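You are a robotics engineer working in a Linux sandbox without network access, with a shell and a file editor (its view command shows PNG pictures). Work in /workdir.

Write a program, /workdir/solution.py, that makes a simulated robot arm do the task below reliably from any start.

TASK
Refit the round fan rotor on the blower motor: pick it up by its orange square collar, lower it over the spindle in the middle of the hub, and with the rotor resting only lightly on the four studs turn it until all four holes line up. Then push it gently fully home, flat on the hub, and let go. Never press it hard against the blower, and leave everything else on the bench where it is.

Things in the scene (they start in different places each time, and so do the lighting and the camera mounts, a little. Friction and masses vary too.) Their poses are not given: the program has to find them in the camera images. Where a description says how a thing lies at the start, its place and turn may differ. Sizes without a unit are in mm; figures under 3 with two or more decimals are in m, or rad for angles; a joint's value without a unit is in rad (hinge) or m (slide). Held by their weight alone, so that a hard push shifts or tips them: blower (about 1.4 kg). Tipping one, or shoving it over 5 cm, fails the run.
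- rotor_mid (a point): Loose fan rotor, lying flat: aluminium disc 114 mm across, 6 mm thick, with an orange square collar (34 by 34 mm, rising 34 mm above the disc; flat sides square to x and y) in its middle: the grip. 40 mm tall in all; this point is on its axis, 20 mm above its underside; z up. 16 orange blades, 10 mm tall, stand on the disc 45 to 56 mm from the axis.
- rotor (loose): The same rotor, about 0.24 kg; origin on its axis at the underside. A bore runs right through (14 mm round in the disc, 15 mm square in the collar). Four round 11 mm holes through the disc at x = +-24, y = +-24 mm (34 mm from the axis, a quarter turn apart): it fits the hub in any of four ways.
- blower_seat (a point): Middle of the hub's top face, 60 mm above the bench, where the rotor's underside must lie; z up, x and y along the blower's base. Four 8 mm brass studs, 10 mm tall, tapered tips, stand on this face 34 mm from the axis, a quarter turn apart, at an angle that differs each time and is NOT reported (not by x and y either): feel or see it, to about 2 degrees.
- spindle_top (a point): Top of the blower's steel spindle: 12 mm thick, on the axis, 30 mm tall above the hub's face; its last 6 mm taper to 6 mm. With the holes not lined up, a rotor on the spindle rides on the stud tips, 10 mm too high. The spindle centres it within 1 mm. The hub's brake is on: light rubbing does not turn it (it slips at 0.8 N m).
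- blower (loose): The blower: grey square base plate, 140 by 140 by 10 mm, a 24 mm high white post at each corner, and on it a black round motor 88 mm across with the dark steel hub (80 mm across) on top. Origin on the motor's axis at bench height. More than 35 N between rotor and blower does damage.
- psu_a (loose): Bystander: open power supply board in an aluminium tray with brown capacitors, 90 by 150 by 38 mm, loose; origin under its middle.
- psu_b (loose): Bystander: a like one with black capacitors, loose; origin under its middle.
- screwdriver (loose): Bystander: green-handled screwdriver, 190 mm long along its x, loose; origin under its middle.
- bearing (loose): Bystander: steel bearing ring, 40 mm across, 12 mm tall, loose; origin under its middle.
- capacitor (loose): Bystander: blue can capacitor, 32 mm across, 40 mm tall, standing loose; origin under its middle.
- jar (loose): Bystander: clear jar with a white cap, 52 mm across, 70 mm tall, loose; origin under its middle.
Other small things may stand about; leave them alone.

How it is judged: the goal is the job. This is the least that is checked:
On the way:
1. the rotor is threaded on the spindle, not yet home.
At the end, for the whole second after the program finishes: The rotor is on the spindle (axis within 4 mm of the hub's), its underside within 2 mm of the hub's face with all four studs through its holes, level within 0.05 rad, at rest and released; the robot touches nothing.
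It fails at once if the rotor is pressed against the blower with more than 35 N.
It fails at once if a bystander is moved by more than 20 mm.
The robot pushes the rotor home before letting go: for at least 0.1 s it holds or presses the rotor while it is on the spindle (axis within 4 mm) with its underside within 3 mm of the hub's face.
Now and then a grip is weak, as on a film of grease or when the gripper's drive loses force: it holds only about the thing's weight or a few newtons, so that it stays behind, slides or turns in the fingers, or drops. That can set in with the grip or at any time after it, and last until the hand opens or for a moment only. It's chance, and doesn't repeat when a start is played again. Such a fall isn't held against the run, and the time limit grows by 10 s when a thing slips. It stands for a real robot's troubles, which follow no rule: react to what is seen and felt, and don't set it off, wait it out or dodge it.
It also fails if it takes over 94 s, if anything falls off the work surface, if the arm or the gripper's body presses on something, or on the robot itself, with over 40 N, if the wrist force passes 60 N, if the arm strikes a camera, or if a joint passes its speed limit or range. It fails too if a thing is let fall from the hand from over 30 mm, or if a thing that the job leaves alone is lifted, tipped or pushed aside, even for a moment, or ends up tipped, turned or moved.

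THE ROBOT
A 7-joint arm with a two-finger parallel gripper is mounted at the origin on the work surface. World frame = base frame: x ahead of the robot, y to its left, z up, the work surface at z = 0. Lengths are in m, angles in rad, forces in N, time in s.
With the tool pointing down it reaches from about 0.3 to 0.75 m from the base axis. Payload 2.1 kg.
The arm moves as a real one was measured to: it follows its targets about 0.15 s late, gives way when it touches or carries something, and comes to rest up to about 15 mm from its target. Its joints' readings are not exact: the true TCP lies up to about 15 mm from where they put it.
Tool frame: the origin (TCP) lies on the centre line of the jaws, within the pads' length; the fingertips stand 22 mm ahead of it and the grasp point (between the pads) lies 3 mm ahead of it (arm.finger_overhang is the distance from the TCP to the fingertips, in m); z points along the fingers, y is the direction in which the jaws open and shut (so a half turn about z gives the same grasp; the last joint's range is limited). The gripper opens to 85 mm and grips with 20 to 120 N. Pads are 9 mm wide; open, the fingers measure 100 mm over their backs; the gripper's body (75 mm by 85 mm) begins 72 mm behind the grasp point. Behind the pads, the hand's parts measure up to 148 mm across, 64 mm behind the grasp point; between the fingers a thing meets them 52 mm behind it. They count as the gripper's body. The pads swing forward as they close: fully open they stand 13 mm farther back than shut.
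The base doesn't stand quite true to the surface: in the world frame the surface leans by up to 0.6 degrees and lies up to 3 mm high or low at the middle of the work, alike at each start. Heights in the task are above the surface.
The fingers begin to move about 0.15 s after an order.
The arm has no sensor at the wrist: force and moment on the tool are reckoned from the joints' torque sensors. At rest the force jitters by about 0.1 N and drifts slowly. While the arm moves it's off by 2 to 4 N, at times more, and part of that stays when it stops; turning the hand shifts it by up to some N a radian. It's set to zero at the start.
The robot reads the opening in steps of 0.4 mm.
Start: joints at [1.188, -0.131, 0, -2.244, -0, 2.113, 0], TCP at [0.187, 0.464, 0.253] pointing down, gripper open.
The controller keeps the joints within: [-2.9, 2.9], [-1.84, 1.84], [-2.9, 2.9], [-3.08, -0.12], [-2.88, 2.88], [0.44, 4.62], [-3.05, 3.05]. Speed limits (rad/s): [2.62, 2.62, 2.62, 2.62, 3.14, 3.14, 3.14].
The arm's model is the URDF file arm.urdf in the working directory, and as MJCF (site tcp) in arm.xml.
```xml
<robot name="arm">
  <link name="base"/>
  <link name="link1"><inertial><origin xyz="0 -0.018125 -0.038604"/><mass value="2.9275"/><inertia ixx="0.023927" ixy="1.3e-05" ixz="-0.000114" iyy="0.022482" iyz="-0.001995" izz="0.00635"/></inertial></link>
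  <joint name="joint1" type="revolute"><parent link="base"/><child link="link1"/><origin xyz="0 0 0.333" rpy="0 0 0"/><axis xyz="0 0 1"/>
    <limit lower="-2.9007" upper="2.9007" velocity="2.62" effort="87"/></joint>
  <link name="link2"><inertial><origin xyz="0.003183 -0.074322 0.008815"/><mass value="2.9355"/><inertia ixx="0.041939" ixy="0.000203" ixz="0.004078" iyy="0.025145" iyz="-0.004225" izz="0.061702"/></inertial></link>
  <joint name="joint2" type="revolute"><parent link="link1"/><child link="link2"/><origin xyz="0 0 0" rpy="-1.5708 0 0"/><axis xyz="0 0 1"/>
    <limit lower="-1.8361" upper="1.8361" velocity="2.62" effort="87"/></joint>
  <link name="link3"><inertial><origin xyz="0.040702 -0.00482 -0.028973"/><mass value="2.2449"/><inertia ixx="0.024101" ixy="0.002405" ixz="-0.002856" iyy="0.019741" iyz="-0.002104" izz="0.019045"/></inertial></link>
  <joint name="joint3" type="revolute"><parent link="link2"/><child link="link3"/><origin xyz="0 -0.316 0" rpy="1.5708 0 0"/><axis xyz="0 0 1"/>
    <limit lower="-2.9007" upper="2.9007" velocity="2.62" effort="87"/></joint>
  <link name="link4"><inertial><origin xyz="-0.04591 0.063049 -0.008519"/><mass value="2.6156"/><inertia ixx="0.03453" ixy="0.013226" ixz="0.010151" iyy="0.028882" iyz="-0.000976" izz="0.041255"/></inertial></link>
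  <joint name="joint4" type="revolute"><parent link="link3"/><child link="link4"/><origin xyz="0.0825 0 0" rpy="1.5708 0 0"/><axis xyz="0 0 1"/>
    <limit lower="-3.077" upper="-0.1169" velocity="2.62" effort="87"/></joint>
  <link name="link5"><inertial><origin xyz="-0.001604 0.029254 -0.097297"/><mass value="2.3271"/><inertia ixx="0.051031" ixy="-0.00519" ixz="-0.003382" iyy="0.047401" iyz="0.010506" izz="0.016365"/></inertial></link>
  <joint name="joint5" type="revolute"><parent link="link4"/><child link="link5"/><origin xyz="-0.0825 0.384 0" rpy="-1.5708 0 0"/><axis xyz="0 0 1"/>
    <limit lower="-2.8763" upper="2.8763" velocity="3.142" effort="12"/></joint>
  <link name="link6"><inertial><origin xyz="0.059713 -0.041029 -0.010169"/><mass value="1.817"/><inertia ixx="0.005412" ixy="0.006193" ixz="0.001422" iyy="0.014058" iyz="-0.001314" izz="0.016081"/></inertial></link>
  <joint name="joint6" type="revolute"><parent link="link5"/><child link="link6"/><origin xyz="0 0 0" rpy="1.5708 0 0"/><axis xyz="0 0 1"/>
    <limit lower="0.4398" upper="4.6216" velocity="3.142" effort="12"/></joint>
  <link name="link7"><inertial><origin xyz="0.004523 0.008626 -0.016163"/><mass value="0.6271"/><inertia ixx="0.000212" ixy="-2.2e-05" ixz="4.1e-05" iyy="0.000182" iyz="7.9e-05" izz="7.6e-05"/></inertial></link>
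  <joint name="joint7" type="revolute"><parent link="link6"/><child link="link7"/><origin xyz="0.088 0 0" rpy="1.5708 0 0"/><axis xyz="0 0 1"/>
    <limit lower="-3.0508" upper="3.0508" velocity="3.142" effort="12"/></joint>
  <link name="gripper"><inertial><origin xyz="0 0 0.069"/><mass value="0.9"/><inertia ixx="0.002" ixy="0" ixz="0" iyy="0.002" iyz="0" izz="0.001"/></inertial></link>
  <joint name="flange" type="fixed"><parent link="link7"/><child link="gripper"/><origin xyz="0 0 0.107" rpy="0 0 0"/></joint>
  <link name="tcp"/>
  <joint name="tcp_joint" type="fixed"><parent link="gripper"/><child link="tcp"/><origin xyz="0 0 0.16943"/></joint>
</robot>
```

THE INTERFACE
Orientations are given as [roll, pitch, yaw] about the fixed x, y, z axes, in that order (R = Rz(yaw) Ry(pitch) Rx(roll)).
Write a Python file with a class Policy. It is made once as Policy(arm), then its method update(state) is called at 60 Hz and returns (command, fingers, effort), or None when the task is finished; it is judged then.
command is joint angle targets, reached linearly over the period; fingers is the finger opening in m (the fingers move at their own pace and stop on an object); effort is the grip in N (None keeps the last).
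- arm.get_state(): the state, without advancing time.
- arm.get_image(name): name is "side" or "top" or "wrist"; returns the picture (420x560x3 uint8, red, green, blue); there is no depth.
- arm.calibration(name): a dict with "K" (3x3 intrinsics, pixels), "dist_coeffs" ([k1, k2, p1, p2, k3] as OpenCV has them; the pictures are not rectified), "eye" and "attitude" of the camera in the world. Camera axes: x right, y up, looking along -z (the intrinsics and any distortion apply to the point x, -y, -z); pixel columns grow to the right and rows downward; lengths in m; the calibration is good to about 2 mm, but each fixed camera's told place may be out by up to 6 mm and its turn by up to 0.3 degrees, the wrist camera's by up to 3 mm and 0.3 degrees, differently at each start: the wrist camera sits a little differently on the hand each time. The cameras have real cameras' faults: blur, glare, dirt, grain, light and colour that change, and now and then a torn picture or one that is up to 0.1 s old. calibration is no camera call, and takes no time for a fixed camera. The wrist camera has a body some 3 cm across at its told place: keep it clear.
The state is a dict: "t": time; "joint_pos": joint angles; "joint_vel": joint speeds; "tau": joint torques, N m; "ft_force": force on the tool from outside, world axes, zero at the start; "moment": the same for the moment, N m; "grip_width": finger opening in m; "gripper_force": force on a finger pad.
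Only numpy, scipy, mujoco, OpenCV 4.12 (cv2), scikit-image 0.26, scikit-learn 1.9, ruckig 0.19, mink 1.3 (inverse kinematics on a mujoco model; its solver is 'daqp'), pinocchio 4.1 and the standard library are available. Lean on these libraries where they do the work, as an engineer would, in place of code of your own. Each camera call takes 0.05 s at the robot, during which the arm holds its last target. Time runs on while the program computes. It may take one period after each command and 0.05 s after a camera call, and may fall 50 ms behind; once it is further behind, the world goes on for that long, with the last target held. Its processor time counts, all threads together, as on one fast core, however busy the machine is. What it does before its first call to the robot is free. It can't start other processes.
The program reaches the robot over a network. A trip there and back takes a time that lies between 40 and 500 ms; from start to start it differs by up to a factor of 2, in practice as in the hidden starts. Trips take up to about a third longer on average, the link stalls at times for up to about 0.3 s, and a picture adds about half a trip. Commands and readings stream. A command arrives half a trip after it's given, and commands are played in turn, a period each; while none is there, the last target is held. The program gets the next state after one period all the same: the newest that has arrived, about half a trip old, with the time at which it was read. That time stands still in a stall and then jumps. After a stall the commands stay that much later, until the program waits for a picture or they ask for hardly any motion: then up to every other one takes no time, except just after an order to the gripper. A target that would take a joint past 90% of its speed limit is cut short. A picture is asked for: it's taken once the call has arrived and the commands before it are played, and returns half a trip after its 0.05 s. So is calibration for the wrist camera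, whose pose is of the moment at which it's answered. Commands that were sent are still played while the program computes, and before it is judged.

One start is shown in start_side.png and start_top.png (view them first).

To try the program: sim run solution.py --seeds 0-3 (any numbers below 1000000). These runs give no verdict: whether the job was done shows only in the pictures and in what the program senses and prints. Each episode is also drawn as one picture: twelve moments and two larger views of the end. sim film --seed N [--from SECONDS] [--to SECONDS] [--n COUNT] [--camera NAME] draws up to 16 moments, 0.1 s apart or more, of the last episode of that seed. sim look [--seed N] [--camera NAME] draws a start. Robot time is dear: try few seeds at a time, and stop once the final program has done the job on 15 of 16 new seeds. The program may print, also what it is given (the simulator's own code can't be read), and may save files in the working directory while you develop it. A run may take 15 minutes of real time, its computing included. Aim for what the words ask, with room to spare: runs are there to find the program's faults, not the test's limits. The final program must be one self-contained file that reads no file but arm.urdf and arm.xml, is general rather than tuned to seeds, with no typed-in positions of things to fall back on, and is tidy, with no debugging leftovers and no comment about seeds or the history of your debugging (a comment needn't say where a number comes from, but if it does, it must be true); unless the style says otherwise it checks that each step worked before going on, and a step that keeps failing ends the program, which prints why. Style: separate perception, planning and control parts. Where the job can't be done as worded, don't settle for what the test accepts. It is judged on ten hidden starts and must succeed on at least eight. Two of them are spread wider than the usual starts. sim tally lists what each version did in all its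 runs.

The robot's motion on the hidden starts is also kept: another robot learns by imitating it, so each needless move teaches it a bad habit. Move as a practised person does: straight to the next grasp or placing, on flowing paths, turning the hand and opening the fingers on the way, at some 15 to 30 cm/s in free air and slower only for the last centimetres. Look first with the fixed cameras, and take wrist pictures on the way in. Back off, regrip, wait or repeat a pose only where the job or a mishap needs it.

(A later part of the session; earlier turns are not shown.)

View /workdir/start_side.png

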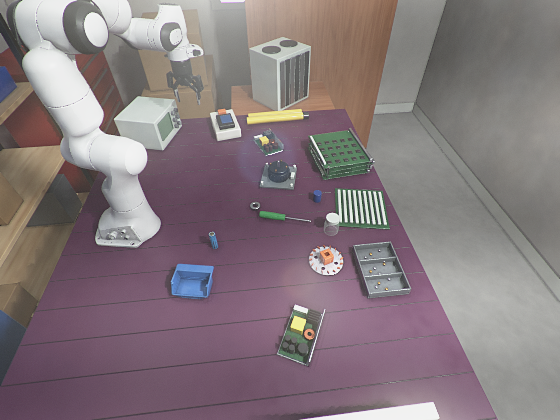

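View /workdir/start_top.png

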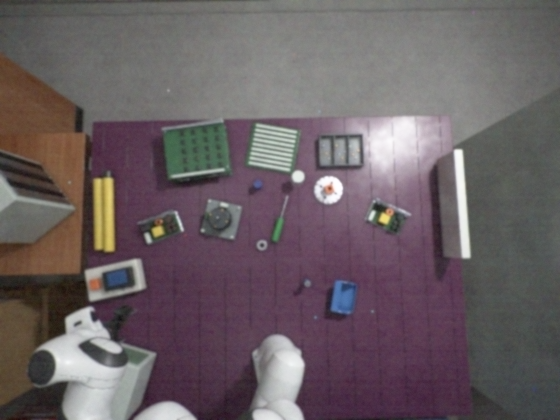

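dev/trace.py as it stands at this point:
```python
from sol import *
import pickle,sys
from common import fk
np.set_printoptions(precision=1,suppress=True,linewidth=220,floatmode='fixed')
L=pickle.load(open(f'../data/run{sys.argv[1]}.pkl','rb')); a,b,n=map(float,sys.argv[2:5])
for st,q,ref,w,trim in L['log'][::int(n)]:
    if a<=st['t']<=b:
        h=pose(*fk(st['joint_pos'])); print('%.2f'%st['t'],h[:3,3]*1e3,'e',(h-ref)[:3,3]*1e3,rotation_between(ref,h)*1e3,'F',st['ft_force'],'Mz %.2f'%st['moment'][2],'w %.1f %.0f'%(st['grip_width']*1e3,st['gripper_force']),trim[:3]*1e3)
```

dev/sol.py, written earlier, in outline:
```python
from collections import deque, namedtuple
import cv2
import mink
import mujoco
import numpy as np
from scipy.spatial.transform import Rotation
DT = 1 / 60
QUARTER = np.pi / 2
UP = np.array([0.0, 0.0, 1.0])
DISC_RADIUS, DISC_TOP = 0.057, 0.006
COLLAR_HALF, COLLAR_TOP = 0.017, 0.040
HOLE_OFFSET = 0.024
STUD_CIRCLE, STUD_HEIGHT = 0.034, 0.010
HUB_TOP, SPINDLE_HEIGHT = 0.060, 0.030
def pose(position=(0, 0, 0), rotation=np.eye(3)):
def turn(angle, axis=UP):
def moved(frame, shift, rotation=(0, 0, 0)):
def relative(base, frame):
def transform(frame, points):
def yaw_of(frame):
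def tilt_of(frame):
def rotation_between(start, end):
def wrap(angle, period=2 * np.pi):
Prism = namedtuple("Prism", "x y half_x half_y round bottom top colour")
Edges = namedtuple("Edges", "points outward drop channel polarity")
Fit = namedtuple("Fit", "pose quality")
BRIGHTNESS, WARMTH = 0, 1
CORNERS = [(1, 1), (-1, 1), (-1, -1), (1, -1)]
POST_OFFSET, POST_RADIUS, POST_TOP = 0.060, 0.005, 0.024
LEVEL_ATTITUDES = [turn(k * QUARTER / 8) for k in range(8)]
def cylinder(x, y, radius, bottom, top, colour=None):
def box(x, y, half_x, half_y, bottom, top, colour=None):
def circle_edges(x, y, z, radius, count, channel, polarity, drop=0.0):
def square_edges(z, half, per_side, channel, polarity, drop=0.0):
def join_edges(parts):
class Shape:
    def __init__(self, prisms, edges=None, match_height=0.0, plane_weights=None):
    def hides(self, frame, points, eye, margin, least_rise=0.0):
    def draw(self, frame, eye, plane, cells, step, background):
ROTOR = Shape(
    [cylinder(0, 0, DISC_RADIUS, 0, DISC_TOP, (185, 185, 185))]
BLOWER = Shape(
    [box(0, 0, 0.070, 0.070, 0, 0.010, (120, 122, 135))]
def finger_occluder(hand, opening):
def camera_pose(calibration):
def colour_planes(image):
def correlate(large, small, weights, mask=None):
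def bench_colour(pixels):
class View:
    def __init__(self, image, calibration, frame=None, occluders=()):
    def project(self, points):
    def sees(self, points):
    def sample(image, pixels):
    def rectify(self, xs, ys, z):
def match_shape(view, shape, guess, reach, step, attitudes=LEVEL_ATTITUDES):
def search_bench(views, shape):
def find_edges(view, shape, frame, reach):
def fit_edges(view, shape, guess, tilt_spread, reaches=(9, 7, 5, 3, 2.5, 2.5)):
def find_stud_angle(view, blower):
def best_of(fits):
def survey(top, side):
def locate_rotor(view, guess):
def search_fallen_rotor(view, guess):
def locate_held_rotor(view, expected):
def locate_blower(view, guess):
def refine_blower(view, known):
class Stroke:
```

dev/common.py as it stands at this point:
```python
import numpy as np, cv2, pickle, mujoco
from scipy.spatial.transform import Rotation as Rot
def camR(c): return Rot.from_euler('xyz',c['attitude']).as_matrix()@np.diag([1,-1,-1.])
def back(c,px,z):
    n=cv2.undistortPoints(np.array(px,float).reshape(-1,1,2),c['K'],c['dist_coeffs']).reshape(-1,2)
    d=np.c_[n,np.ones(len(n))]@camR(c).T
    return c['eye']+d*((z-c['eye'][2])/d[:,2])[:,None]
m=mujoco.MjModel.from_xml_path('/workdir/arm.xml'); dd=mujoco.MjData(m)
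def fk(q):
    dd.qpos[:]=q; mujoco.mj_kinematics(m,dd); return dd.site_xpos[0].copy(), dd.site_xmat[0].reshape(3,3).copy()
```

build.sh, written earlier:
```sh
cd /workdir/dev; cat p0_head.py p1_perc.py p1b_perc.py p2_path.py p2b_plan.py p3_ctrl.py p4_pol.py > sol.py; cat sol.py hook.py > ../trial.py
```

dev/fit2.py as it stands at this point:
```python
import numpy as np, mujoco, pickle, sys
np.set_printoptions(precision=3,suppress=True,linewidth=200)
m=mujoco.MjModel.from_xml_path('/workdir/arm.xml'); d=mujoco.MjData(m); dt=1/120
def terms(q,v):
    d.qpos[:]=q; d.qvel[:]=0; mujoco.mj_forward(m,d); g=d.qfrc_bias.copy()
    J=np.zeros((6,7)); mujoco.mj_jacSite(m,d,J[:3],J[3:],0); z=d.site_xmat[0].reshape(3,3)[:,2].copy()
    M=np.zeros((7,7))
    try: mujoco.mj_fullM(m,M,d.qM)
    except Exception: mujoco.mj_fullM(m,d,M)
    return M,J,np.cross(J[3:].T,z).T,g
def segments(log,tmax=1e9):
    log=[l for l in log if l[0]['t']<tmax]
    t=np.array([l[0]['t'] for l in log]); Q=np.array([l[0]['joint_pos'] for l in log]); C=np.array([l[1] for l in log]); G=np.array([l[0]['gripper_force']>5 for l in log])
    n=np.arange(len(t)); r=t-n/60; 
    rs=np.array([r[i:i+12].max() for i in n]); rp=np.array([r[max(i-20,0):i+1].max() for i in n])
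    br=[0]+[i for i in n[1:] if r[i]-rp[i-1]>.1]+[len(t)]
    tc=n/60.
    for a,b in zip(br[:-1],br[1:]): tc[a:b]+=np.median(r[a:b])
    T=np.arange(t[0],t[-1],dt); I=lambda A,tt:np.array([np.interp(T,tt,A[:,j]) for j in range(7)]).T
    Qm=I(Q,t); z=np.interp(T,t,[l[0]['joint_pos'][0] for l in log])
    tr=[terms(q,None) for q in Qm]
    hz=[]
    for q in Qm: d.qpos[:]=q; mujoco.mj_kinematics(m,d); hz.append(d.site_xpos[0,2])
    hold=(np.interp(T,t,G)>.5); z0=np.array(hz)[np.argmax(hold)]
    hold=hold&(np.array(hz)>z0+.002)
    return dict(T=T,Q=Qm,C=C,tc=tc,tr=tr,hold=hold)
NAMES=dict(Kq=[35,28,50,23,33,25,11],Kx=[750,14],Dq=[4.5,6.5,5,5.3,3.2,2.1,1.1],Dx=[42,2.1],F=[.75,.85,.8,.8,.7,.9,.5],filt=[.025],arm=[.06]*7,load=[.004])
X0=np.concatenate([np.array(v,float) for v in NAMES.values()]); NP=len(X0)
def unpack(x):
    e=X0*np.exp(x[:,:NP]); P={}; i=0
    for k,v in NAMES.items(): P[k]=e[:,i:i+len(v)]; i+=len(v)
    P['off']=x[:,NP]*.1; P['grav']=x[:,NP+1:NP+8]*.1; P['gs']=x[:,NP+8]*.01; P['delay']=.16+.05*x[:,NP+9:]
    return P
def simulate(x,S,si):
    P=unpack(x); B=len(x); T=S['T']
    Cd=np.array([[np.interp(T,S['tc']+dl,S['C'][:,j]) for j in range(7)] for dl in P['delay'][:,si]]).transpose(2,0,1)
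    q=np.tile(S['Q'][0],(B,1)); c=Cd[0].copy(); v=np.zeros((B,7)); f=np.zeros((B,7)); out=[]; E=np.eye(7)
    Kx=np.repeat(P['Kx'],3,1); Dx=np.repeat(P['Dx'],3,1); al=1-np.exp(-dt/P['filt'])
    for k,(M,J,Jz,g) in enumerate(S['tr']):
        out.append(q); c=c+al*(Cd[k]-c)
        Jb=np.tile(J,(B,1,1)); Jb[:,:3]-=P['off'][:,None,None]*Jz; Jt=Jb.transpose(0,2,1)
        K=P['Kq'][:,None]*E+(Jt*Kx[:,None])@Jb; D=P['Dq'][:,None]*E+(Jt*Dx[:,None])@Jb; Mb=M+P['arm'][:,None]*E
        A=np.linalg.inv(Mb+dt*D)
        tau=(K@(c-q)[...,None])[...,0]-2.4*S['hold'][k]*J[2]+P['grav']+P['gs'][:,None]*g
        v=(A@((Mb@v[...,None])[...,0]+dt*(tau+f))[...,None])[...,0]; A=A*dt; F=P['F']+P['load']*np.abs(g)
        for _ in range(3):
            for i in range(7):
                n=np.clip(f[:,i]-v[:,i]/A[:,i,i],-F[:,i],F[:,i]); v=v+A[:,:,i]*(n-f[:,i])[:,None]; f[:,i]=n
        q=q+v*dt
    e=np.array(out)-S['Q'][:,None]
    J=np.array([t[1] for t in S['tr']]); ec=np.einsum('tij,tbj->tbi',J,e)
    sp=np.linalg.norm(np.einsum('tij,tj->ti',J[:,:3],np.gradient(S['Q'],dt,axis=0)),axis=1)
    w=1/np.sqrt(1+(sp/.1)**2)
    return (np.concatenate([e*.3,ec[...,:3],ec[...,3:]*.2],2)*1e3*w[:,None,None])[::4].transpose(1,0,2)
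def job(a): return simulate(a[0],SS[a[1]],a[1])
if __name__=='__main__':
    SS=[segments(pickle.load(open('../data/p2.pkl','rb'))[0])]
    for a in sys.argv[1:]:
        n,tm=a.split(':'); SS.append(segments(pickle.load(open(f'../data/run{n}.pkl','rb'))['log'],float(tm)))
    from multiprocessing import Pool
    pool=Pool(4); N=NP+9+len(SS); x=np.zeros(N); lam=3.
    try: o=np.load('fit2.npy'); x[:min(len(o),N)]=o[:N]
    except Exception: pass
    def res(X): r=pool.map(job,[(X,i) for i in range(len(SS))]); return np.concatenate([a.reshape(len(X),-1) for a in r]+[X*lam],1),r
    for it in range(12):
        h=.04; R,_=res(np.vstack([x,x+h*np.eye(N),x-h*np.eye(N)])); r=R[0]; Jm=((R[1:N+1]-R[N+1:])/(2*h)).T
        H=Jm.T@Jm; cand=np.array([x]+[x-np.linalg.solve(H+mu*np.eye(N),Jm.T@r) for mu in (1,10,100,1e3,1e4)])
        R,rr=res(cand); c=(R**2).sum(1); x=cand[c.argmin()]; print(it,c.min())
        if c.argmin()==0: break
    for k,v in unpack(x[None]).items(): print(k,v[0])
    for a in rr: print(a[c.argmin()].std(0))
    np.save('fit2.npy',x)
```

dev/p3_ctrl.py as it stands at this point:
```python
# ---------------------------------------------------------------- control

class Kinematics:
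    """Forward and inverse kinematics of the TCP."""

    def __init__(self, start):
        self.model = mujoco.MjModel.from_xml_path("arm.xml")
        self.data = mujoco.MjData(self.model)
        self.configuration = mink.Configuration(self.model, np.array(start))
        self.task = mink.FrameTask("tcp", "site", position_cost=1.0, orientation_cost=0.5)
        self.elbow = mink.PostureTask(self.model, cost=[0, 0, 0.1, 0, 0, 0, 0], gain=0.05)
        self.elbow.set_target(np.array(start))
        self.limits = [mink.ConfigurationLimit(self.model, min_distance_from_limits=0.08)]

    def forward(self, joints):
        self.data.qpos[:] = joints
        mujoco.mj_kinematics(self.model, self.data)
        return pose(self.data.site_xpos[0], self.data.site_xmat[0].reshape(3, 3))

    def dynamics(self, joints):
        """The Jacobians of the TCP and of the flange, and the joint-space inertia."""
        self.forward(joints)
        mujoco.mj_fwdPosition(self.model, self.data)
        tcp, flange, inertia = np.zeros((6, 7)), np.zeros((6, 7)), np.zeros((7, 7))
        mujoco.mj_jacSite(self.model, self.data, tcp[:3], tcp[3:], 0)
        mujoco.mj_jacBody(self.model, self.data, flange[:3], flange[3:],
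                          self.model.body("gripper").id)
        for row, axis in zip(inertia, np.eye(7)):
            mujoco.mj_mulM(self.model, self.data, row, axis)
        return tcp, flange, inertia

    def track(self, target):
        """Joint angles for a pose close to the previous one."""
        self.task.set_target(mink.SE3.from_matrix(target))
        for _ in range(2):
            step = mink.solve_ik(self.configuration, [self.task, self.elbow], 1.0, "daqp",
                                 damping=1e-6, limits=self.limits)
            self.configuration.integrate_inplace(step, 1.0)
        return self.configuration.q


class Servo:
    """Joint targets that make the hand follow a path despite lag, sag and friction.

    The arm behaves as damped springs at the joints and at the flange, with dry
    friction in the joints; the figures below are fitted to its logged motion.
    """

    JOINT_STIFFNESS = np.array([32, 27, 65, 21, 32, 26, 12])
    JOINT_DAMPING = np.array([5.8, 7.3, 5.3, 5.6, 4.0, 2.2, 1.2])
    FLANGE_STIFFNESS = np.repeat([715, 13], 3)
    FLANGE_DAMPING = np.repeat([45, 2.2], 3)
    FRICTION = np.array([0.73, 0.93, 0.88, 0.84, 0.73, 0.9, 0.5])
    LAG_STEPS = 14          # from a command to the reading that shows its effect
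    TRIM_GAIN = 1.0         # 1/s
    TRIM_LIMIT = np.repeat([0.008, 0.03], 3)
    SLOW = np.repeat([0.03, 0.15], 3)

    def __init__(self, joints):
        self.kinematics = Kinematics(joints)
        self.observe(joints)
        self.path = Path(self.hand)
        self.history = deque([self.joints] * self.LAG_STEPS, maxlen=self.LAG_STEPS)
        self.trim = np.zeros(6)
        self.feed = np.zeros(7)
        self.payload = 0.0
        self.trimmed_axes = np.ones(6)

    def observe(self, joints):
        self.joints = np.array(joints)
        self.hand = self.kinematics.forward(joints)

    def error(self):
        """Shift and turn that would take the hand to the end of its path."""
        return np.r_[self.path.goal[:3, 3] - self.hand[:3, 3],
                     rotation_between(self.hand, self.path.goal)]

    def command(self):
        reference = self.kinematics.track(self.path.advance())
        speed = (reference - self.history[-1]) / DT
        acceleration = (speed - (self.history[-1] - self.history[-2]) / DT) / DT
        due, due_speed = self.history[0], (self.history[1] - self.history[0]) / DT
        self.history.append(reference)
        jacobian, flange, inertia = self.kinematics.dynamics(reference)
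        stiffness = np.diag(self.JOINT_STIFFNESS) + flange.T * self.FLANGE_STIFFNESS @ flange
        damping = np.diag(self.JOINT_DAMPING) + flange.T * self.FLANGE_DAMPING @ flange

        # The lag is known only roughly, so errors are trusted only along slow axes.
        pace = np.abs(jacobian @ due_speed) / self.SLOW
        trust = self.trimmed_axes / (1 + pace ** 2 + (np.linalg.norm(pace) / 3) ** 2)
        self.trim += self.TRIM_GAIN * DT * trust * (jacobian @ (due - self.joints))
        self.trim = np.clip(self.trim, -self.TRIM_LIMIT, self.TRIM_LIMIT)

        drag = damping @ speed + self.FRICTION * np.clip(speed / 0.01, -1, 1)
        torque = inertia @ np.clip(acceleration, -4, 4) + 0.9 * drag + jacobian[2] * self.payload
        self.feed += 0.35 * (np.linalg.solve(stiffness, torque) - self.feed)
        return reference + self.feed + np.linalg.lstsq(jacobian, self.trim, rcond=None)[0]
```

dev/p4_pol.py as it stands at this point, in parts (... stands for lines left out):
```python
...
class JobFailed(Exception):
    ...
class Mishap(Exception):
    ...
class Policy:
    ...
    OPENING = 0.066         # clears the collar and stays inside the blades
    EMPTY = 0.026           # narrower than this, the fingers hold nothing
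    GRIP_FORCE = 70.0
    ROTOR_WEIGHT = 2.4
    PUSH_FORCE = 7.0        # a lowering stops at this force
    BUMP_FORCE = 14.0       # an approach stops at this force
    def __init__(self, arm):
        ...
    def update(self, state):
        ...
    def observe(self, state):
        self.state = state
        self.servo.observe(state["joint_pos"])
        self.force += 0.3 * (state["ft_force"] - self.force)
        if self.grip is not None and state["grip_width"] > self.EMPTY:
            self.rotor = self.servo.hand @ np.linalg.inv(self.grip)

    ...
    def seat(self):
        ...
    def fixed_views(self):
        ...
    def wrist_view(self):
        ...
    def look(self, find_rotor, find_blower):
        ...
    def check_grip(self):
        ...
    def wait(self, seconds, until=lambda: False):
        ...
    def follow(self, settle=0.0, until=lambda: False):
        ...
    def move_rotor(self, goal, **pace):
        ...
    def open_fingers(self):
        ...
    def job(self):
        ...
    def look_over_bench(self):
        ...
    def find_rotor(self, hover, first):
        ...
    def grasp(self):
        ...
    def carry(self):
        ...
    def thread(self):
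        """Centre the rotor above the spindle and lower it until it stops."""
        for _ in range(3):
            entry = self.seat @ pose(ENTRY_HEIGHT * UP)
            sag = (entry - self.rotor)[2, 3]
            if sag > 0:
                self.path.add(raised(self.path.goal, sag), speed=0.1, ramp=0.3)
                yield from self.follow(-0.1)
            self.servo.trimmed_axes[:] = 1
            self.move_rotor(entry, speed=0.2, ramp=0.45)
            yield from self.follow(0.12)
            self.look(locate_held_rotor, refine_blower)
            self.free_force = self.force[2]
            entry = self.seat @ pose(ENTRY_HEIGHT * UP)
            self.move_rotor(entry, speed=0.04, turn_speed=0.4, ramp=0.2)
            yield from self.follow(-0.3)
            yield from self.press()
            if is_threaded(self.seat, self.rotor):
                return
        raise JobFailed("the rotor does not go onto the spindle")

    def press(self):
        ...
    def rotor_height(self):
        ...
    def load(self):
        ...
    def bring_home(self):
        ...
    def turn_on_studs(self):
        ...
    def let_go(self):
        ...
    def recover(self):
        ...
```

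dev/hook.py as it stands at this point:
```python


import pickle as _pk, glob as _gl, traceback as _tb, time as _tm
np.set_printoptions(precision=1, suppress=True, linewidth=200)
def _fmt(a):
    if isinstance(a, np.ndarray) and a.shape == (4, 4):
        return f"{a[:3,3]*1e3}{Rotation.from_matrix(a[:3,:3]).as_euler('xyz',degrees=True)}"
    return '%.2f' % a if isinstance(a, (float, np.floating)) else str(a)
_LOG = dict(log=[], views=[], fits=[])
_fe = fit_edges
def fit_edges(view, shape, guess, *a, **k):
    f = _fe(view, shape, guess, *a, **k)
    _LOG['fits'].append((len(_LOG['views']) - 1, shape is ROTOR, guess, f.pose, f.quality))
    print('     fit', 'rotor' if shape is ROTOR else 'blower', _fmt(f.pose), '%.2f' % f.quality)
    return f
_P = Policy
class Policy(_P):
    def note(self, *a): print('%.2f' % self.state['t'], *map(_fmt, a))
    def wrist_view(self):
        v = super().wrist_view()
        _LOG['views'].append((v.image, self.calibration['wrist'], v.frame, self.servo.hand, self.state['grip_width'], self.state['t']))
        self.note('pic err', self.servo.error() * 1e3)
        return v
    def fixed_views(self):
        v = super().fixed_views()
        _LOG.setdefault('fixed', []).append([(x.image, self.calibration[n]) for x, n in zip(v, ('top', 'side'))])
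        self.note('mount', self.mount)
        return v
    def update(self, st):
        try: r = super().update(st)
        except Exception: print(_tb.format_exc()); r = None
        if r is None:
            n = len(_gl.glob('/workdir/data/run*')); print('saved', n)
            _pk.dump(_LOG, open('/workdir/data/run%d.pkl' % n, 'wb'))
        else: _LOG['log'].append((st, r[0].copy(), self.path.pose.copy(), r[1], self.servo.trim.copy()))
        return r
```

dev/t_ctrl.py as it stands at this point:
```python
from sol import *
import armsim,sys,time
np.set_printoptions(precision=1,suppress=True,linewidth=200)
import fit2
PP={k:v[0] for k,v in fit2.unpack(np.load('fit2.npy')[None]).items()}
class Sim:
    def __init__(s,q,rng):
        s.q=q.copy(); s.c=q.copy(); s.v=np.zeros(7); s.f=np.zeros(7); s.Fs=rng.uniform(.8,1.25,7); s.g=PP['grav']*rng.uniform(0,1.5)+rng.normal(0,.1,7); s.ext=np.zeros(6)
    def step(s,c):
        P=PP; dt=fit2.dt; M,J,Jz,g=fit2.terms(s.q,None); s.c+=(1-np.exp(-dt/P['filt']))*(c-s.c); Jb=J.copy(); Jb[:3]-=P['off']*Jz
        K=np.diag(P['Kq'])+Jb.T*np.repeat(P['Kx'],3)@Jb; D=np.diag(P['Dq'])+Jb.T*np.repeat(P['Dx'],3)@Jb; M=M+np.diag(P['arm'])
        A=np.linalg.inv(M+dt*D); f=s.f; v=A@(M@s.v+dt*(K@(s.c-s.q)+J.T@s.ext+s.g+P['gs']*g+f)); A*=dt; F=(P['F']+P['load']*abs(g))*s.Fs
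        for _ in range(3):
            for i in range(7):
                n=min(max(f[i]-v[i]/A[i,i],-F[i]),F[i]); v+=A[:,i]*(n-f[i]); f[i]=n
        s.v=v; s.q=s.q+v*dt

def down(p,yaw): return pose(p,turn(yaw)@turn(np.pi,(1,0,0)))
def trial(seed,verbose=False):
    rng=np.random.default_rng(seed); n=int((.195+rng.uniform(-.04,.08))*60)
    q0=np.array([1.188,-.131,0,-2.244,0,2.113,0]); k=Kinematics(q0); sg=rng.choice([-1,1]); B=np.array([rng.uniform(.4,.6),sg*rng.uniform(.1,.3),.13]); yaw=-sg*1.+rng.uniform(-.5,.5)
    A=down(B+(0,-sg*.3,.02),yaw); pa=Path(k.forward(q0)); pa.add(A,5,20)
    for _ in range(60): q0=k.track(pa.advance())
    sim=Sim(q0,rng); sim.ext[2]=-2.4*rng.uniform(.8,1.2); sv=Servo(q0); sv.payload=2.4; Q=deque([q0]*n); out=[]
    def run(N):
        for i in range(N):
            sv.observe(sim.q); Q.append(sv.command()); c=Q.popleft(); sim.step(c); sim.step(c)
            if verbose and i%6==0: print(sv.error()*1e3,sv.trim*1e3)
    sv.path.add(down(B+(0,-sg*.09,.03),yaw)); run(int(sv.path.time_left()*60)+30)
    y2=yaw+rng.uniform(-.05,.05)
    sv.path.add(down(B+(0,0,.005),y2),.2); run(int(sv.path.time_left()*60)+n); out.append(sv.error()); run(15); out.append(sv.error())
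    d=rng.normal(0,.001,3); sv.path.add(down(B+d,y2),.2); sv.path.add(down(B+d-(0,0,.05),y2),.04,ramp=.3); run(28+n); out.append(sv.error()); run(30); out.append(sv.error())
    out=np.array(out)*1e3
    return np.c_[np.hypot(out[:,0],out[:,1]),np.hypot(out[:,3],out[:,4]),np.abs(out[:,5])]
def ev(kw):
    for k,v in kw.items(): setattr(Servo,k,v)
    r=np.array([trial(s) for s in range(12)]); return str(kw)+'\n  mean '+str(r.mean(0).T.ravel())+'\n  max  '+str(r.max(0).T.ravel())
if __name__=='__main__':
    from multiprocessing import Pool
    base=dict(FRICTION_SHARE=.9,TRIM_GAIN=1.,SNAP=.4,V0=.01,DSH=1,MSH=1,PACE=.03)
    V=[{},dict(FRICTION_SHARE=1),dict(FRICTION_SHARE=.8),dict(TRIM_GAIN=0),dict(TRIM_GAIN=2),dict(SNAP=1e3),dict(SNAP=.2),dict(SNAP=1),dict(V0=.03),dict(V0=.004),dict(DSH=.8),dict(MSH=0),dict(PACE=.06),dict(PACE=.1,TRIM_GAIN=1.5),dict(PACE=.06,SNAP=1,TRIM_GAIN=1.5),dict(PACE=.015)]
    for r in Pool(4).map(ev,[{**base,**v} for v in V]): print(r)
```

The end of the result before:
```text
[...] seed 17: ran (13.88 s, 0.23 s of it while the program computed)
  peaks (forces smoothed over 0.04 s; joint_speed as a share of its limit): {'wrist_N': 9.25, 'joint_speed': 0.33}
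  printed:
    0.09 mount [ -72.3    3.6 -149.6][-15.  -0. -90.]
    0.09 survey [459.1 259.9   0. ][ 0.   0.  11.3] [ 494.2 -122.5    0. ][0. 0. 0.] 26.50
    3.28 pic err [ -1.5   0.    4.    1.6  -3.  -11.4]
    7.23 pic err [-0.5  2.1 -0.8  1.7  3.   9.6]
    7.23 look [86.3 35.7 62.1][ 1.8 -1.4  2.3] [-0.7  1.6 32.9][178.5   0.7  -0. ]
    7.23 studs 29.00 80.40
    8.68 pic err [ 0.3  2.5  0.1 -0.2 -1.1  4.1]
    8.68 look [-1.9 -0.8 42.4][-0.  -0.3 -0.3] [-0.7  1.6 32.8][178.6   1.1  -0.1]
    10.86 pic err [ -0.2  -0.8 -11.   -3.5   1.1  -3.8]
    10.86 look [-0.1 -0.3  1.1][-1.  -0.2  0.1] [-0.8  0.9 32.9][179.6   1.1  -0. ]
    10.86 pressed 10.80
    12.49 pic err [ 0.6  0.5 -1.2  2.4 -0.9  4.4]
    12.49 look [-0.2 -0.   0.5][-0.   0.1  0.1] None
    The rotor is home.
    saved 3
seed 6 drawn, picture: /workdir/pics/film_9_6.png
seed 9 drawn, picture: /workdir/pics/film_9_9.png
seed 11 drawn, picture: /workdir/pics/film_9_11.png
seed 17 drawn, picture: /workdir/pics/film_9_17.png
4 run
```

```bash
cd /workdir/dev; python3 trace.py 6 7.2 11.6 5; cat > entry.py <<'E'
from sol import *
import pickle,sys
from common import fk
np.set_printoptions(precision=1,suppress=True,linewidth=220,floatmode='fixed')
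for n in sys.argv[1:]:
    L=pickle.load(open(f'../data/run{n}.pkl','rb'))
    if len(L['views'])!=5: print(n,'irregular'); continue
    t0,t1=L['views'][2][5],L['views'][3][5]; hz=L['views'][3][3]; o=[]
    T=[(pose(*fk(l[0]['joint_pos'])),l) for l in L['log'] if t0<l[0]['t']<t1]
    for h in (.036,.030,.024,.010):
        H,l=min(T,key=lambda a:abs(a[0][2,3]-hz[2,3]-h)); o.append('%s/%s'%((H-l[2])[:2,3]*1e3,(H-hz)[:2,3]*1e3))
    print(n,*o)
E
python3 entry.py 1 2 3 4 5 6; cp fit2.npy fit2_a.npy; for a in 2:10.5 3:8.7 4:8.5 6:9.4; do sed 's/SS=\[segments(pickle.load(open(.\.\.\/data\/p2.pkl.,.rb.))\[0\])\]/SS=[]/; s/np.save(.fit2.npy.,x)//; s/X\*lam/(X-x0)*lam*3/; s/    def res(X)/    x0=x.copy()\n&/' fit2.py > fit3.py; OMP_NUM_THREADS=1 python3 fit3.py $a | grep -E '^(F|delay|Kx|Dq|grav|\[)'; done
```

```text
7.22 [445.7 -84.6 158.4] e [ 1.2 85.5 -1.9] [-4.2 -3.2 18.0] F [ 0.2 -0.1 -2.8] Mz -0.02 w 31.6 73 [-2.1 -3.2  0.8]
7.31 [ 445.0 -107.9  158.6] e [ 0.5 64.0 -1.7] [-3.7 -4.3 10.7] F [ 0.4  1.1 -1.0] Mz -0.05 w 31.6 73 [-2.2 -3.4  0.8]
7.38 [ 444.2 -128.6  158.5] e [-0.2 43.5 -1.8] [-3.2 -4.0  3.9] F [-0.0  1.3 -0.4] Mz -0.03 w 31.6 73 [-2.3 -3.6  0.9]
8.03 [ 442.9 -177.3  157.6] e [-1.5 -4.9 -2.7] [-1.8  0.1 -8.0] F [ 0.3 -0.2 -2.7] Mz -0.02 w 31.6 73 [-2.2 -3.5  1.0]
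8.12 [ 442.9 -177.3  157.6] e [-1.2 -2.6 -2.3] [-2.0  0.1 -8.1] F [ 0.9 -0.4 -2.1] Mz -0.04 w 31.6 73 [-2.1 -3.1  1.3]
8.21 [ 442.9 -177.3  157.6] e [-0.4  3.7 -1.2] [-2.4  0.2 -8.3] F [ 1.1 -0.7 -2.5] Mz -0.06 w 31.6 73 [-1.9 -2.7  1.5]
8.28 [ 442.9 -177.3  157.6] e [ 1.0 14.5  0.7] [-3.1  0.4 -8.8] F [ 1.1 -0.9 -2.2] Mz -0.06 w 31.6 73 [-1.8 -2.3  1.7]
8.38 [ 442.8 -177.5  157.6] e [ 2.7 28.9  3.3] [-4.1  0.5 -9.8] F [ 0.4 -0.5 -2.4] Mz -0.01 w 31.6 73 [-1.7 -2.2  1.9]
8.46 [ 441.9 -180.5  157.3] e [ 3.8 42.1  5.8] [ -5.0   1.1 -10.7] F [ 0.4  1.9 -1.9] Mz -0.02 w 31.6 73 [-1.7 -2.2  1.9]
8.50 [ 441.1 -183.9  157.0] e [ 5.0 54.7  8.3] [ -5.9   1.7 -11.4] F [ 1.9  1.4 -2.5] Mz -0.09 w 31.6 73 [-1.7 -2.3  1.9]
8.61 [ 438.6 -197.9  155.3] e [ 4.2 54.5  9.0] [ -4.3   2.7 -12.9] F [-0.4  1.8 -1.0] Mz 0.00 w 31.6 73 [-1.7 -2.3  1.9]
8.70 [ 436.3 -214.7  152.8] e [ 3.1 47.4  8.2] [ -2.5   2.3 -12.8] F [-0.1  0.5 -1.0] Mz 0.00 w 31.6 73 [-1.7 -2.3  1.9]
8.78 [ 434.2 -232.2  149.9] e [ 1.6 35.0  6.2] [ -1.1   1.8 -11.9] F [ 0.4  1.1 -1.0] Mz -0.04 w 31.6 73 [-1.7 -2.3  1.8]
8.88 [ 432.0 -250.4  146.5] e [-0.3 18.4  3.0] [  0.7   1.7 -10.3] F [ 0.4 -1.8 -1.8] Mz -0.01 w 31.6 73 [-1.6 -2.3  1.8]
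8.96 [ 430.7 -263.3  143.8] e [-1.7  5.5  0.4] [ 2.2  1.9 -8.6] F [-1.8 -1.3 -1.5] Mz 0.07 w 31.6 73 [-1.6 -2.3  1.8]
9.03 [ 430.1 -270.5  142.2] e [-2.3 -1.7 -1.2] [ 3.0  2.4 -6.8] F [ 0.5 -2.6 -1.2] Mz -0.04 w 31.6 73 [-1.4 -2.3  1.9]
9.43 [ 430.6 -272.8  141.5] e [-1.6 -3.9 -1.7] [ 3.3  2.6 -3.6] F [ 0.2 -0.1 -0.6] Mz -0.01 w 31.6 73 [-1.2 -2.0  1.9]
9.50 [ 430.6 -272.8  141.5] e [-1.0 -3.5 -0.4] [ 3.6  2.9 -2.5] F [ 0.1 -0.5 -0.9] Mz 0.01 w 31.6 73 [-1.1 -1.6  1.9]
9.62 [ 430.6 -272.8  141.5] e [-0.5 -3.1  2.0] [ 3.8  3.2 -1.7] F [-0.0 -0.3 -0.9] Mz 0.01 w 31.6 73 [-0.9 -1.3  1.9]
9.71 [ 430.6 -272.8  141.5] e [-0.5 -3.1  4.9] [ 3.8  3.2 -1.7] F [-0.2  0.2 -0.6] Mz 0.01 w 31.6 73 [-0.8 -1.0  1.9]
9.79 [ 430.3 -272.7  141.3] e [-0.7 -2.9  7.6] [ 4.1  3.6 -1.7] F [ 0.4 -0.1  0.2] Mz -0.02 w 31.6 73 [-0.7 -0.7  1.9]
9.86 [ 429.7 -272.3  140.3] e [-1.3 -2.5  9.5] [ 4.1  3.7 -1.7] F [-0.8 -0.2  0.8] Mz 0.04 w 31.6 73 [-0.6 -0.5  1.9]
9.96 [ 428.9 -271.8  137.1] e [-2.1 -2.0  9.3] [ 3.5  3.0 -1.8] F [-1.1 -0.6 -0.4] Mz 0.06 w 31.6 73 [-0.5 -0.3  1.9]
10.03 [ 428.7 -271.7  134.2] e [-2.4 -1.8  9.3] [ 3.2  2.6 -1.8] F [-0.7  1.3 -0.2] Mz 0.00 w 31.6 73 [-0.4 -0.2  1.9]
10.12 [ 428.6 -271.7  130.8] e [-2.4 -1.7  8.8] [ 3.0  2.3 -1.9] F [ 1.0 -0.5  0.9] Mz -0.05 w 31.6 73 [-0.2 -0.1  1.9]
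10.19 [ 428.9 -271.8  128.8] e [-2.2 -1.8  9.7] [ 2.5  1.7 -1.8] F [ 2.8 -1.2  1.9] Mz -0.08 w 31.6 73 [-0.0  0.1  1.9]
10.28 [ 429.9 -271.4  126.9] e [-1.1 -1.3 10.7] [ 1.4  0.0 -0.0] F [2.5 0.2 1.8] Mz -0.08 w 31.6 73 [0.1 0.2 1.9]
10.37 [ 430.7 -270.6  124.5] e [-0.4 -0.5 11.3] [ 0.9 -0.7  2.0] F [1.8 2.0 0.6] Mz -0.04 w 31.6 73 [0.1 0.2 1.9]
10.43 [ 430.9 -270.0  122.8] e [-0.1  0.1 12.5] [ 0.8 -0.9  3.3] F [ 1.9  1.3 -1.9] Mz -0.05 w 31.6 73 [0.1 0.2 1.9]
10.54 [ 430.9 -269.7  118.1] e [-0.1  0.5 10.7] [ 0.5 -1.2  3.8] F [ 2.7  0.5 -1.7] Mz -0.07 w 31.6 73 [0.1 0.2 1.9]
10.61 [ 430.9 -269.6  115.3] e [-0.1  0.6 10.8] [ 0.6 -1.0  3.8] F [ 2.6  1.1 -0.6] Mz -0.09 w 31.6 73 [0.1 0.2 1.9]
10.68 [ 431.0 -269.7  112.6] e [-0.1  0.6 11.0] [ 0.6 -0.9  3.8] F [ 2.6 -0.0 -0.2] Mz -0.05 w 31.6 73 [0.1 0.2 1.9]
10.78 [ 431.1 -269.7  108.6] e [ 0.0  0.6 10.0] [ 0.8 -0.5  3.8] F [ 1.8 -0.3 -0.9] Mz -0.02 w 31.6 73 [0.1 0.2 1.9]
10.88 [ 431.1 -269.7  105.5] e [0.0 0.6 9.7] [ 0.8 -0.4  3.8] F [1.4 0.6 0.5] Mz -0.01 w 31.6 73 [0.1 0.2 1.9]
10.96 [ 431.1 -269.6  102.7] e [0.0 0.7 9.6] [ 0.9 -0.2  3.9] F [ 2.3 -0.4  0.3] Mz -0.05 w 31.6 73 [0.1 0.2 1.9]
11.03 [ 431.4 -269.6  101.2] e [0.3 0.8 9.8] [ 0.4 -0.9  4.2] F [-0.7  0.4  9.3] Mz -0.06 w 31.6 74 [0.1 0.2 1.9]
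11.12 [ 431.5 -269.7  101.3] e [ 0.5  0.7 10.3] [ 0.1 -1.4  4.3] F [-0.5  0.7  8.2] Mz -0.05 w 31.6 74 [0.1 0.2 1.9]
11.21 [ 431.5 -269.6  101.1] e [ 0.4  0.7 10.1] [-0.2 -1.9  4.3] F [-0.8  1.4 10.7] Mz -0.05 w 31.6 74 [0.1 0.2 1.9]
1 [-0.5 -0.3]/[-0.7 -0.5] [-1.1 -0.4]/[-1.1 -0.6] [-1.0 -0.2]/[-1.0 -0.5] [-0.9  0.3]/[-0.7 -0.2]
2 [-0.6  0.3]/[-0.6 -0.9] [-1.0  0.5]/[-0.9 -0.9] [-0.8  0.8]/[-0.6 -0.6] [-0.8  1.4]/[-0.4 -0.2]
3 [-0.6 -1.5]/[-1.0 -1.9] [-0.7 -1.2]/[-1.1 -1.7] [-0.2 -0.6]/[-0.5 -1.1] [-0.4  0.5]/[-0.6 -0.2]
4 [-0.6 -0.3]/[-1.2 -0.4] [-0.7 -0.0]/[-1.2 -0.2] [-0.4  0.0]/[-0.9 -0.2] [-0.1  0.4]/[-0.6  0.0]
5 [-0.7 -0.6]/[-0.5 -0.2] [-1.4 -0.8]/[-1.2 -0.4] [-1.3 -0.7]/[-1.0 -0.4] [-1.0 -0.5]/[-0.6 -0.2]
6 [-2.1 -2.0]/[-2.6 -2.2] [-2.4 -1.7]/[-2.9 -2.1] [-0.5 -0.7]/[-1.0 -1.1] [-0.0  0.6]/[-0.5 -0.1]
Kx [699.501  13.235]
Dq [5.462 6.376 5.266 5.16  3.015 2.484 1.165]
F [0.852 0.946 0.788 0.683 0.89  0.957 0.499]
grav [ 0.056  0.193 -0.041  0.162 -0.144  0.165 -0.043]
delay [0.229]
[0.391 0.397 0.064 0.347 0.109 0.242 0.412 0.331 0.65  0.459 0.078 0.109 0.354]
Kx [528.577  22.557]
Dq [15.52   5.1    5.31   6.107  6.283  1.929  0.866]
F [0.573 1.012 1.455 0.516 1.098 1.104 0.957]
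grav [ 0.068  0.181 -0.035  0.163 -0.054  0.172 -0.073]
delay [0.218]
[1.963 0.656 0.232 0.592 0.542 0.37  0.948 1.188 3.287 0.784 0.224 0.237 1.13 ]
Kx [407.93  106.267]
Dq [ 3.067 10.917  5.29  13.972  6.583  3.219 13.464]
F [0.346 0.539 0.911 0.656 4.31  2.098 0.136]
grav [ 0.063  0.172 -0.039  0.172 -0.088  0.13  -0.176]
delay [0.212]
[2.27  1.925 0.141 1.542 0.481 1.602 2.326 2.876 2.591 2.555 0.496 0.684 0.93 ]
Kx [435.322  22.97 ]
Dq [18.626  4.939  5.208  4.064  5.264  4.163  0.635]
F [0.432 1.015 0.963 0.275 0.872 0.747 0.413]
grav [ 0.064  0.277 -0.039  0.271 -0.074  0.156 -0.077]
delay [0.255]
[3.511 2.412 0.171 1.621 0.238 2.102 2.58  2.915 5.065 3.267 0.213 0.257 0.981]
```

```bash
cd /workdir/dev; python3 - <<'E'
s=open('p3_ctrl.py').read()
s=s.replace('''    def __init__(self, joints):
        self.kinematics = Kinematics(joints)
        self.observe(joints)''','''    EXTRA, SM, SH, CLIP = 0.05, 0.6, 0.9, 0.003

    def __init__(self, joints):
        self.kinematics = Kinematics(joints)
        self.observe(joints, np.zeros(7))''').replace('''    def observe(self, joints):
        self.joints = np.array(joints)''','''    def observe(self, joints, speeds):
        self.joints, self.speeds = np.array(joints), np.array(speeds)''')
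a=s.index("    def error"); b=s.index("    def command")
s=s[:a]+'''    def anchor(self):
        """Restart the path where the hand has come to rest."""
        self.path.hold(self.hand)
        self.history.extend([self.kinematics.track(self.hand)] * self.LAG_STEPS)

'''+s[b:]
s=s.replace("pace = np.abs(jacobian @ due_speed) / self.SLOW","pace = np.abs(jacobian @ np.c_[speed, due_speed, self.speeds]).max(axis=1) / self.SLOW")
s=s.replace("self.trim += self.TRIM_GAIN * DT * trust * (jacobian @ (due - self.joints))","error = np.clip(jacobian @ (due - self.joints), -self.TRIM_LIMIT / 2, self.TRIM_LIMIT / 2)\n        self.trim += self.TRIM_GAIN * DT * trust * error")
s=s.replace("torque = inertia @ np.clip(acceleration, -4, 4) + 0.9 * drag","torque = (inertia + self.EXTRA * np.eye(7)) @ np.clip(acceleration, -4, 4) + 0.9 * drag").replace("self.feed += 0.35","self.feed += self.SM").replace("drag = damping","drag = self.SH * damping")
open('p3_ctrl.py','w').write(s)
s=open('p4_pol.py').read()
s=s.replace('self.servo.observe(state["joint_pos"])','self.servo.observe(state["joint_pos"], state["joint_vel"])')
open('p4_pol.py','w').write(s)
s=open('hook.py').read()
s=s.replace("self.servo.error() * 1e3","np.r_[(self.path.goal-self.servo.hand)[:3,3],rotation_between(self.servo.hand,self.path.goal)] * 1e3, 'trim', self.servo.trim*1e3")
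open('hook.py','w').write(s)
s=open('t_ctrl.py').read()
a=s.index("    def run(N)"); b=s.index("    out=np.array(out)")
s=s[:a]+'''    err=lambda: np.r_[(sv.path.goal-sv.hand)[:3,3],rotation_between(sv.hand,sv.path.goal)]
    def run(N):
        for i in range(N):
            sv.observe(sim.q,sim.v+rng.normal(0,.003,7)); Q.append(sv.command()); c=Q.popleft(); sim.step(c); sim.step(c)
    def pic():
        while len(Q)>1: c=Q.popleft(); sim.step(c); sim.step(c)
        for i in range(16): sim.step(Q[0])
        Q.extend([Q[0]]*(n-1)); sv.observe(sim.q,sim.v)
    sv.path.add(down(B+(0,-sg*.09,.02),yaw)); run(30)
    if seed%3==0: Q.extendleft([Q[0]]*15)
    run(int(sv.path.time_left()*60)+3); pic(); out.append(err())
    y2=yaw+rng.uniform(-.05,.05)
    sv.path.add(down(B,y2),.2,ramp=.45); run(int(sv.path.time_left()*60)+7); pic(); out.append(err())
    if Servo.ANCHOR: sv.anchor()
    d=rng.normal(0,.0012,3); sv.path.add(down(B+d,y2),.04,.4,.2); run(int(sv.path.time_left()*60)-18); sv.path.add(down(B+d-(0,0,.05),y2),.035,ramp=.3); run(28+n); out.append(err()); run(30); out.append(err())
'''+s[b:]
a=s.index("    base=dict"); b=s.index("    for r in Pool")
s=s[:a]+'''    base=dict(EXTRA=.05,SM=.6,SH=1,ANCHOR=0,TRIM_GAIN=1.,SLOW=np.repeat([.03,.15],3))
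    V=[{},dict(ANCHOR=1),dict(EXTRA=0),dict(SM=.35),dict(SM=1),dict(SH=.9),dict(SH=.9,ANCHOR=1),dict(SH=.8,ANCHOR=1),dict(SH=.9,ANCHOR=1,SLOW=np.repeat([.05,.25],3)),dict(SH=.9,SLOW=np.repeat([.05,.25],3)),dict(SH=.9,ANCHOR=1,TRIM_GAIN=2),dict(SH=.9,TRIM_GAIN=2)]
'''+s[b:].replace("return str(kw)","return str(kw)")
s=s.replace("range(12)","range(24)").replace("return str(kw)+","return str(list(kw.values())[:5])+str(kw['SLOW'][0])+").replace("def trial","np.set_printoptions(precision=1)\ndef trial")
open('t_ctrl.py','w').write(s)
E
sh build.sh; OMP_NUM_THREADS=1 python3 t_ctrl.py
```

```text
[0.05, 0.6, 1, 0, 1.0]0.03
  mean [0.8 0.6 0.7 0.7 2.9 2.  1.7 1.2 3.2 2.2 2.  2. ]
  max  [2.6 2.1 1.6 1.3 6.6 6.1 8.4 6.7 7.3 4.8 4.6 4.6]
[0.05, 0.6, 1, 1, 1.0]0.03
  mean [0.8 0.6 0.7 0.7 2.9 2.  2.  1.4 3.2 2.2 1.5 1.5]
  max  [2.6 2.1 1.6 1.6 6.6 6.1 7.5 5.8 7.3 4.8 3.3 3.3]
[0, 0.6, 1, 0, 1.0]0.03
  mean [0.9 0.6 0.7 0.7 2.7 1.9 1.8 1.2 3.2 2.1 2.  2. ]
  max  [2.6 2.  1.6 1.4 6.3 5.9 8.3 6.5 9.  5.6 4.5 4.5]
[0.05, 0.35, 1, 0, 1.0]0.03
  mean [1.3 1.1 0.8 0.8 2.6 2.  1.9 1.1 3.1 2.1 2.2 2.2]
  max  [2.3 2.  2.  1.5 6.4 5.8 8.4 6.6 7.1 4.4 4.3 4.3]
[0.05, 1, 1, 0, 1.0]0.03
  mean [0.9 0.8 0.8 0.7 3.  2.  1.6 1.2 3.3 2.3 2.1 2. ]
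  max  [2.9 2.4 1.7 1.4 6.8 6.3 8.4 6.8 7.5 5.1 5.1 5.1]
[0.05, 0.6, 0.9, 0, 1.0]0.03
  mean [0.9 0.8 0.7 0.7 3.2 1.9 1.7 1.3 3.3 2.3 2.1 2.1]
  max  [2.9 2.4 1.6 1.4 7.  5.8 8.5 7.2 7.6 5.1 5.2 5.2]
[0.05, 0.6, 0.9, 1, 1.0]0.03
  mean [0.9 0.8 0.7 0.6 3.2 1.9 2.  1.4 3.3 2.3 1.6 1.6]
  max  [2.9 2.4 1.6 1.6 7.  5.8 7.6 6.1 7.6 5.1 3.3 3.3]
[0.05, 0.6, 0.8, 1, 1.0]0.03
  mean [1.  1.1 0.8 0.7 3.5 1.9 2.  1.4 3.5 2.4 1.6 1.6]
  max  [3.1 2.8 1.9 1.6 7.4 5.7 7.6 6.4 7.9 5.7 3.3 3.3]
[0.05, 0.6, 0.9, 1, 1.0]0.05
  mean [0.9 0.8 0.7 0.6 3.1 1.7 1.6 1.1 3.  1.5 1.  1. ]
  max  [2.8 2.6 1.7 1.6 6.6 6.3 8.1 6.4 6.9 3.5 2.2 2.2]
[0.05, 0.6, 0.9, 0, 1.0]0.05
  mean [0.9 0.8 0.7 0.7 3.1 1.7 1.4 1.2 3.  1.5 1.4 1.4]
  max  [2.8 2.6 1.6 1.4 6.6 6.3 9.  7.4 6.9 3.5 3.1 3.1]
[0.05, 0.6, 0.9, 1, 2]0.03
  mean [0.9 0.8 0.7 0.6 3.  1.8 1.6 0.7 3.1 1.2 0.7 0.7]
  max  [2.9 2.5 1.6 1.4 6.8 6.8 8.8 5.  7.  2.9 1.8 1.8]
[0.05, 0.6, 0.9, 0, 2]0.03
  mean [0.9 0.8 0.7 0.7 3.  1.8 1.2 1.2 3.1 1.2 1.  1. ]
  max  [ 2.9  2.5  1.5  1.5  6.8  6.8 10.3  6.5  7.   2.9  2.4  2.4]
```

```bash
cd /workdir/dev; python3 - <<'E'
s=open('p3_ctrl.py').read()
s=s.replace("    EXTRA, SM, SH, CLIP = 0.05, 0.6, 0.9, 0.003\n\n","").replace("(inertia + self.EXTRA * np.eye(7))","inertia").replace("self.SM","0.6").replace("self.SH * ","").replace("TRIM_GAIN = 1.0 ","TRIM_GAIN = 1.5 ").replace("[0.03, 0.15], 3)","[0.04, 0.2], 3)")
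open('p3_ctrl.py','w').write(s)
s=open('p4_pol.py').read()
s=s.replace("            self.free_force = self.force[2]\n            entry","            self.free_force = self.force[2]\n            self.servo.anchor()\n            entry")
open('p4_pol.py','w').write(s)
E
cat > faultA.py <<'E'
_fs = find_stud_angle
def find_stud_angle(v, b):
    a, c = _fs(v, b); return a + np.radians(ERR), c
E
cat > faultB.py <<'E'
_P2 = Policy
class Policy(_P2):
    n = 0
    def press(self):
        self.n += 1
        if self.n == 1:
            self.blower = moved(self.blower, (0.007, 0, 0)); self.move_rotor(self.seat @ pose(ENTRY_HEIGHT * UP)); yield from self.follow()
        yield from super().press()
E
sh build.sh; cd ..; (cat trial.py dev/faultA.py; echo ERR=20) > trialA.py;  cat trial.py dev/faultB.py > trialB.py; sim run trialA.py --seeds 3 | grep -v '     fit';  sim run trialB.py --seeds 4 | grep -v '     fit'
```

```text
seed 3: ran (27.17 s, 0.25 s of it while the program computed)
  peaks (forces smoothed over 0.04 s; joint_speed as a share of its limit): {'wrist_N': 11.8, 'joint_speed': 0.44}
  printed:
    0.10 mount [ -72.3    3.6 -149.6][-15.  -0. -90.]
    0.10 survey [ 541.  -175.3    0. ][ 0.   0.  11.3] [539.9 148.    0. ][  0.    0.  -11.3] 26.00
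    4.58 pic err [-2.8  1.3  3.6  0.9  3.   0.8] trim [ 0.9 -0.4 -0.2  0.5 -0.2 -5.8]
    8.28 pic err [-0.2 -0.2  0.1  2.9  3.2  9.8] trim [-1.6 -0.3  2.  -1.4  2.7 -7.3]
    8.28 look [ 80.2 -46.   60.2][ 0.3 -0.1  3.9] [ 1.   0.3 33.3][-179.7    0.7    0.1]
    8.28 studs 30.00 65.04
    9.68 pic err [ 0.1 -0.3  1.5  1.4 -4.4 -0.8] trim [-2.1 -0.3  2.   0.3  2.6 -4.3]
    9.68 look [ 0.9 -1.4 39. ][-0.7 -0.2  0.3] [ 1.1 -0.1 33. ][-179.2    1.1   -0.1]
    11.62 pic err [  0.2  -0.9 -12.    0.6   4.3   3. ] trim [-1.4 -0.4  2.   3.   0.8 -3.1]
    11.62 look [ 0.8  0.3 10.3][ 0.8 -0.  -0.3] [ 0.8  0.3 33.4][-179.9    0.9   -0. ]
    11.62 pressed 9.75
    22.24 sank [-0.2  0.6  8.7][ 0.2 -0.9 67.3]
    24.12 pic err [ -0.2  -0.8 -10.5 -10.8   8.2   3.7] trim [-1.4 -0.4  2.   3.   0.8 -3.1]
    24.12 look [ 0.1 -0.2 -0.2][ 0.3 -0.8  0.3] [ 1.1  0.4 33.8][179.9   1.   -0.2]
    24.12 pressed 9.71
    25.70 pic err [-0.9  0.1  0.2 -1.2  3.   2.9] trim [-0.7 -0.4  2.3  2.1 -0.3 -2.1]
    25.70 look [-0.2  0.  -0.6][-0.1 -0.3  0.8] None
    The rotor is home.
    saved 7
seed 3 drawn, picture: /workdir/pics/film_10_3.png
1 run
seed 4: ran (17.65 s, 0.34 s of it while the program computed)
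  peaks (forces smoothed over 0.04 s; joint_speed as a share of its limit): {'wrist_N': 8.3, 'joint_speed': 0.29}
  printed:
    0.06 mount [ -72.3    3.6 -149.6][-15.  -0. -90.]
    0.06 survey [ 524.3 -272.     0. ][  0.    0.  -33.8] [508. 271.   0.][0. 0. 0.] 29.00
    4.64 pic err [-2.4  0.7  2.   0.6  1.7  3.8] trim [-0.1 -0.1  0.8  0.7  0.2 -1.8]
    8.90 pic err [-0.5 -0.8  0.5  0.6  3.  -2.7] trim [-1.5  0.2  2.8  1.3  2.6 -3.9]
    8.90 look [ 73.4 -52.1  60.5][0.4 0.1 1.8] [ 1.8  0.4 33.7][179.9   0.5   0.1]
    8.90 studs 32.00 58.24
    10.21 pic err [-0.1 -1.   1.4  0.4 -4.4  0.9] trim [-1.3 -0.5  3.6  2.   2.  -6.3]
    10.21 look [ 0.3 -0.7 39.1][-0.1  0.1  0. ] [ 1.8  0.3 33.6][179.9   0.7   0.1]
    11.69 pic err [  0.6  -0.3 -10.7   0.1  -0.1   3.1] trim [-1.2 -0.7  3.6  1.8  2.6 -3.5]
    11.69 look [ 6.8  2.3 29.9][-0.3  0.4 -0.3] [ 1.8  0.3 33.5][179.9   0.5   0.1]
    11.69 pressed 11.13
    12.73 pic err [-0.9 -0.6 -0.1 -2.2  1.6 -0.8] trim [-1.1 -0.9  3.3  1.6  2.9 -2. ]
    12.73 look [ 0.6  0.8 41.7][-0.2 -0.3  0.1] [ 1.8  0.1 33.6][-179.8    0.7    0.2]
    14.80 pic err [  0.   -0.3 -10.8   0.    1.3   0.5] trim [-0.8 -0.6  3.3  2.8  1.6 -1.6]
    14.80 look [ 1.2 -0.2  1. ][-0.  -0.  -0.2] [ 1.8  0.1 33.5][-179.7    0.7    0.2]
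    14.80 pressed 10.36
    16.24 pic err [-0.6 -0.2 -0.7 -0.4  1.4  0.3] trim [-1.  -0.7  2.8  2.5  2.6 -1.5]
    16.24 look [ 1.1 -0.4 -0.7][-0.7 -0.3  0.3] None
    The rotor is home.
    saved 8
seed 4 drawn, picture: /workdir/pics/film_11_4.png
1 run
```

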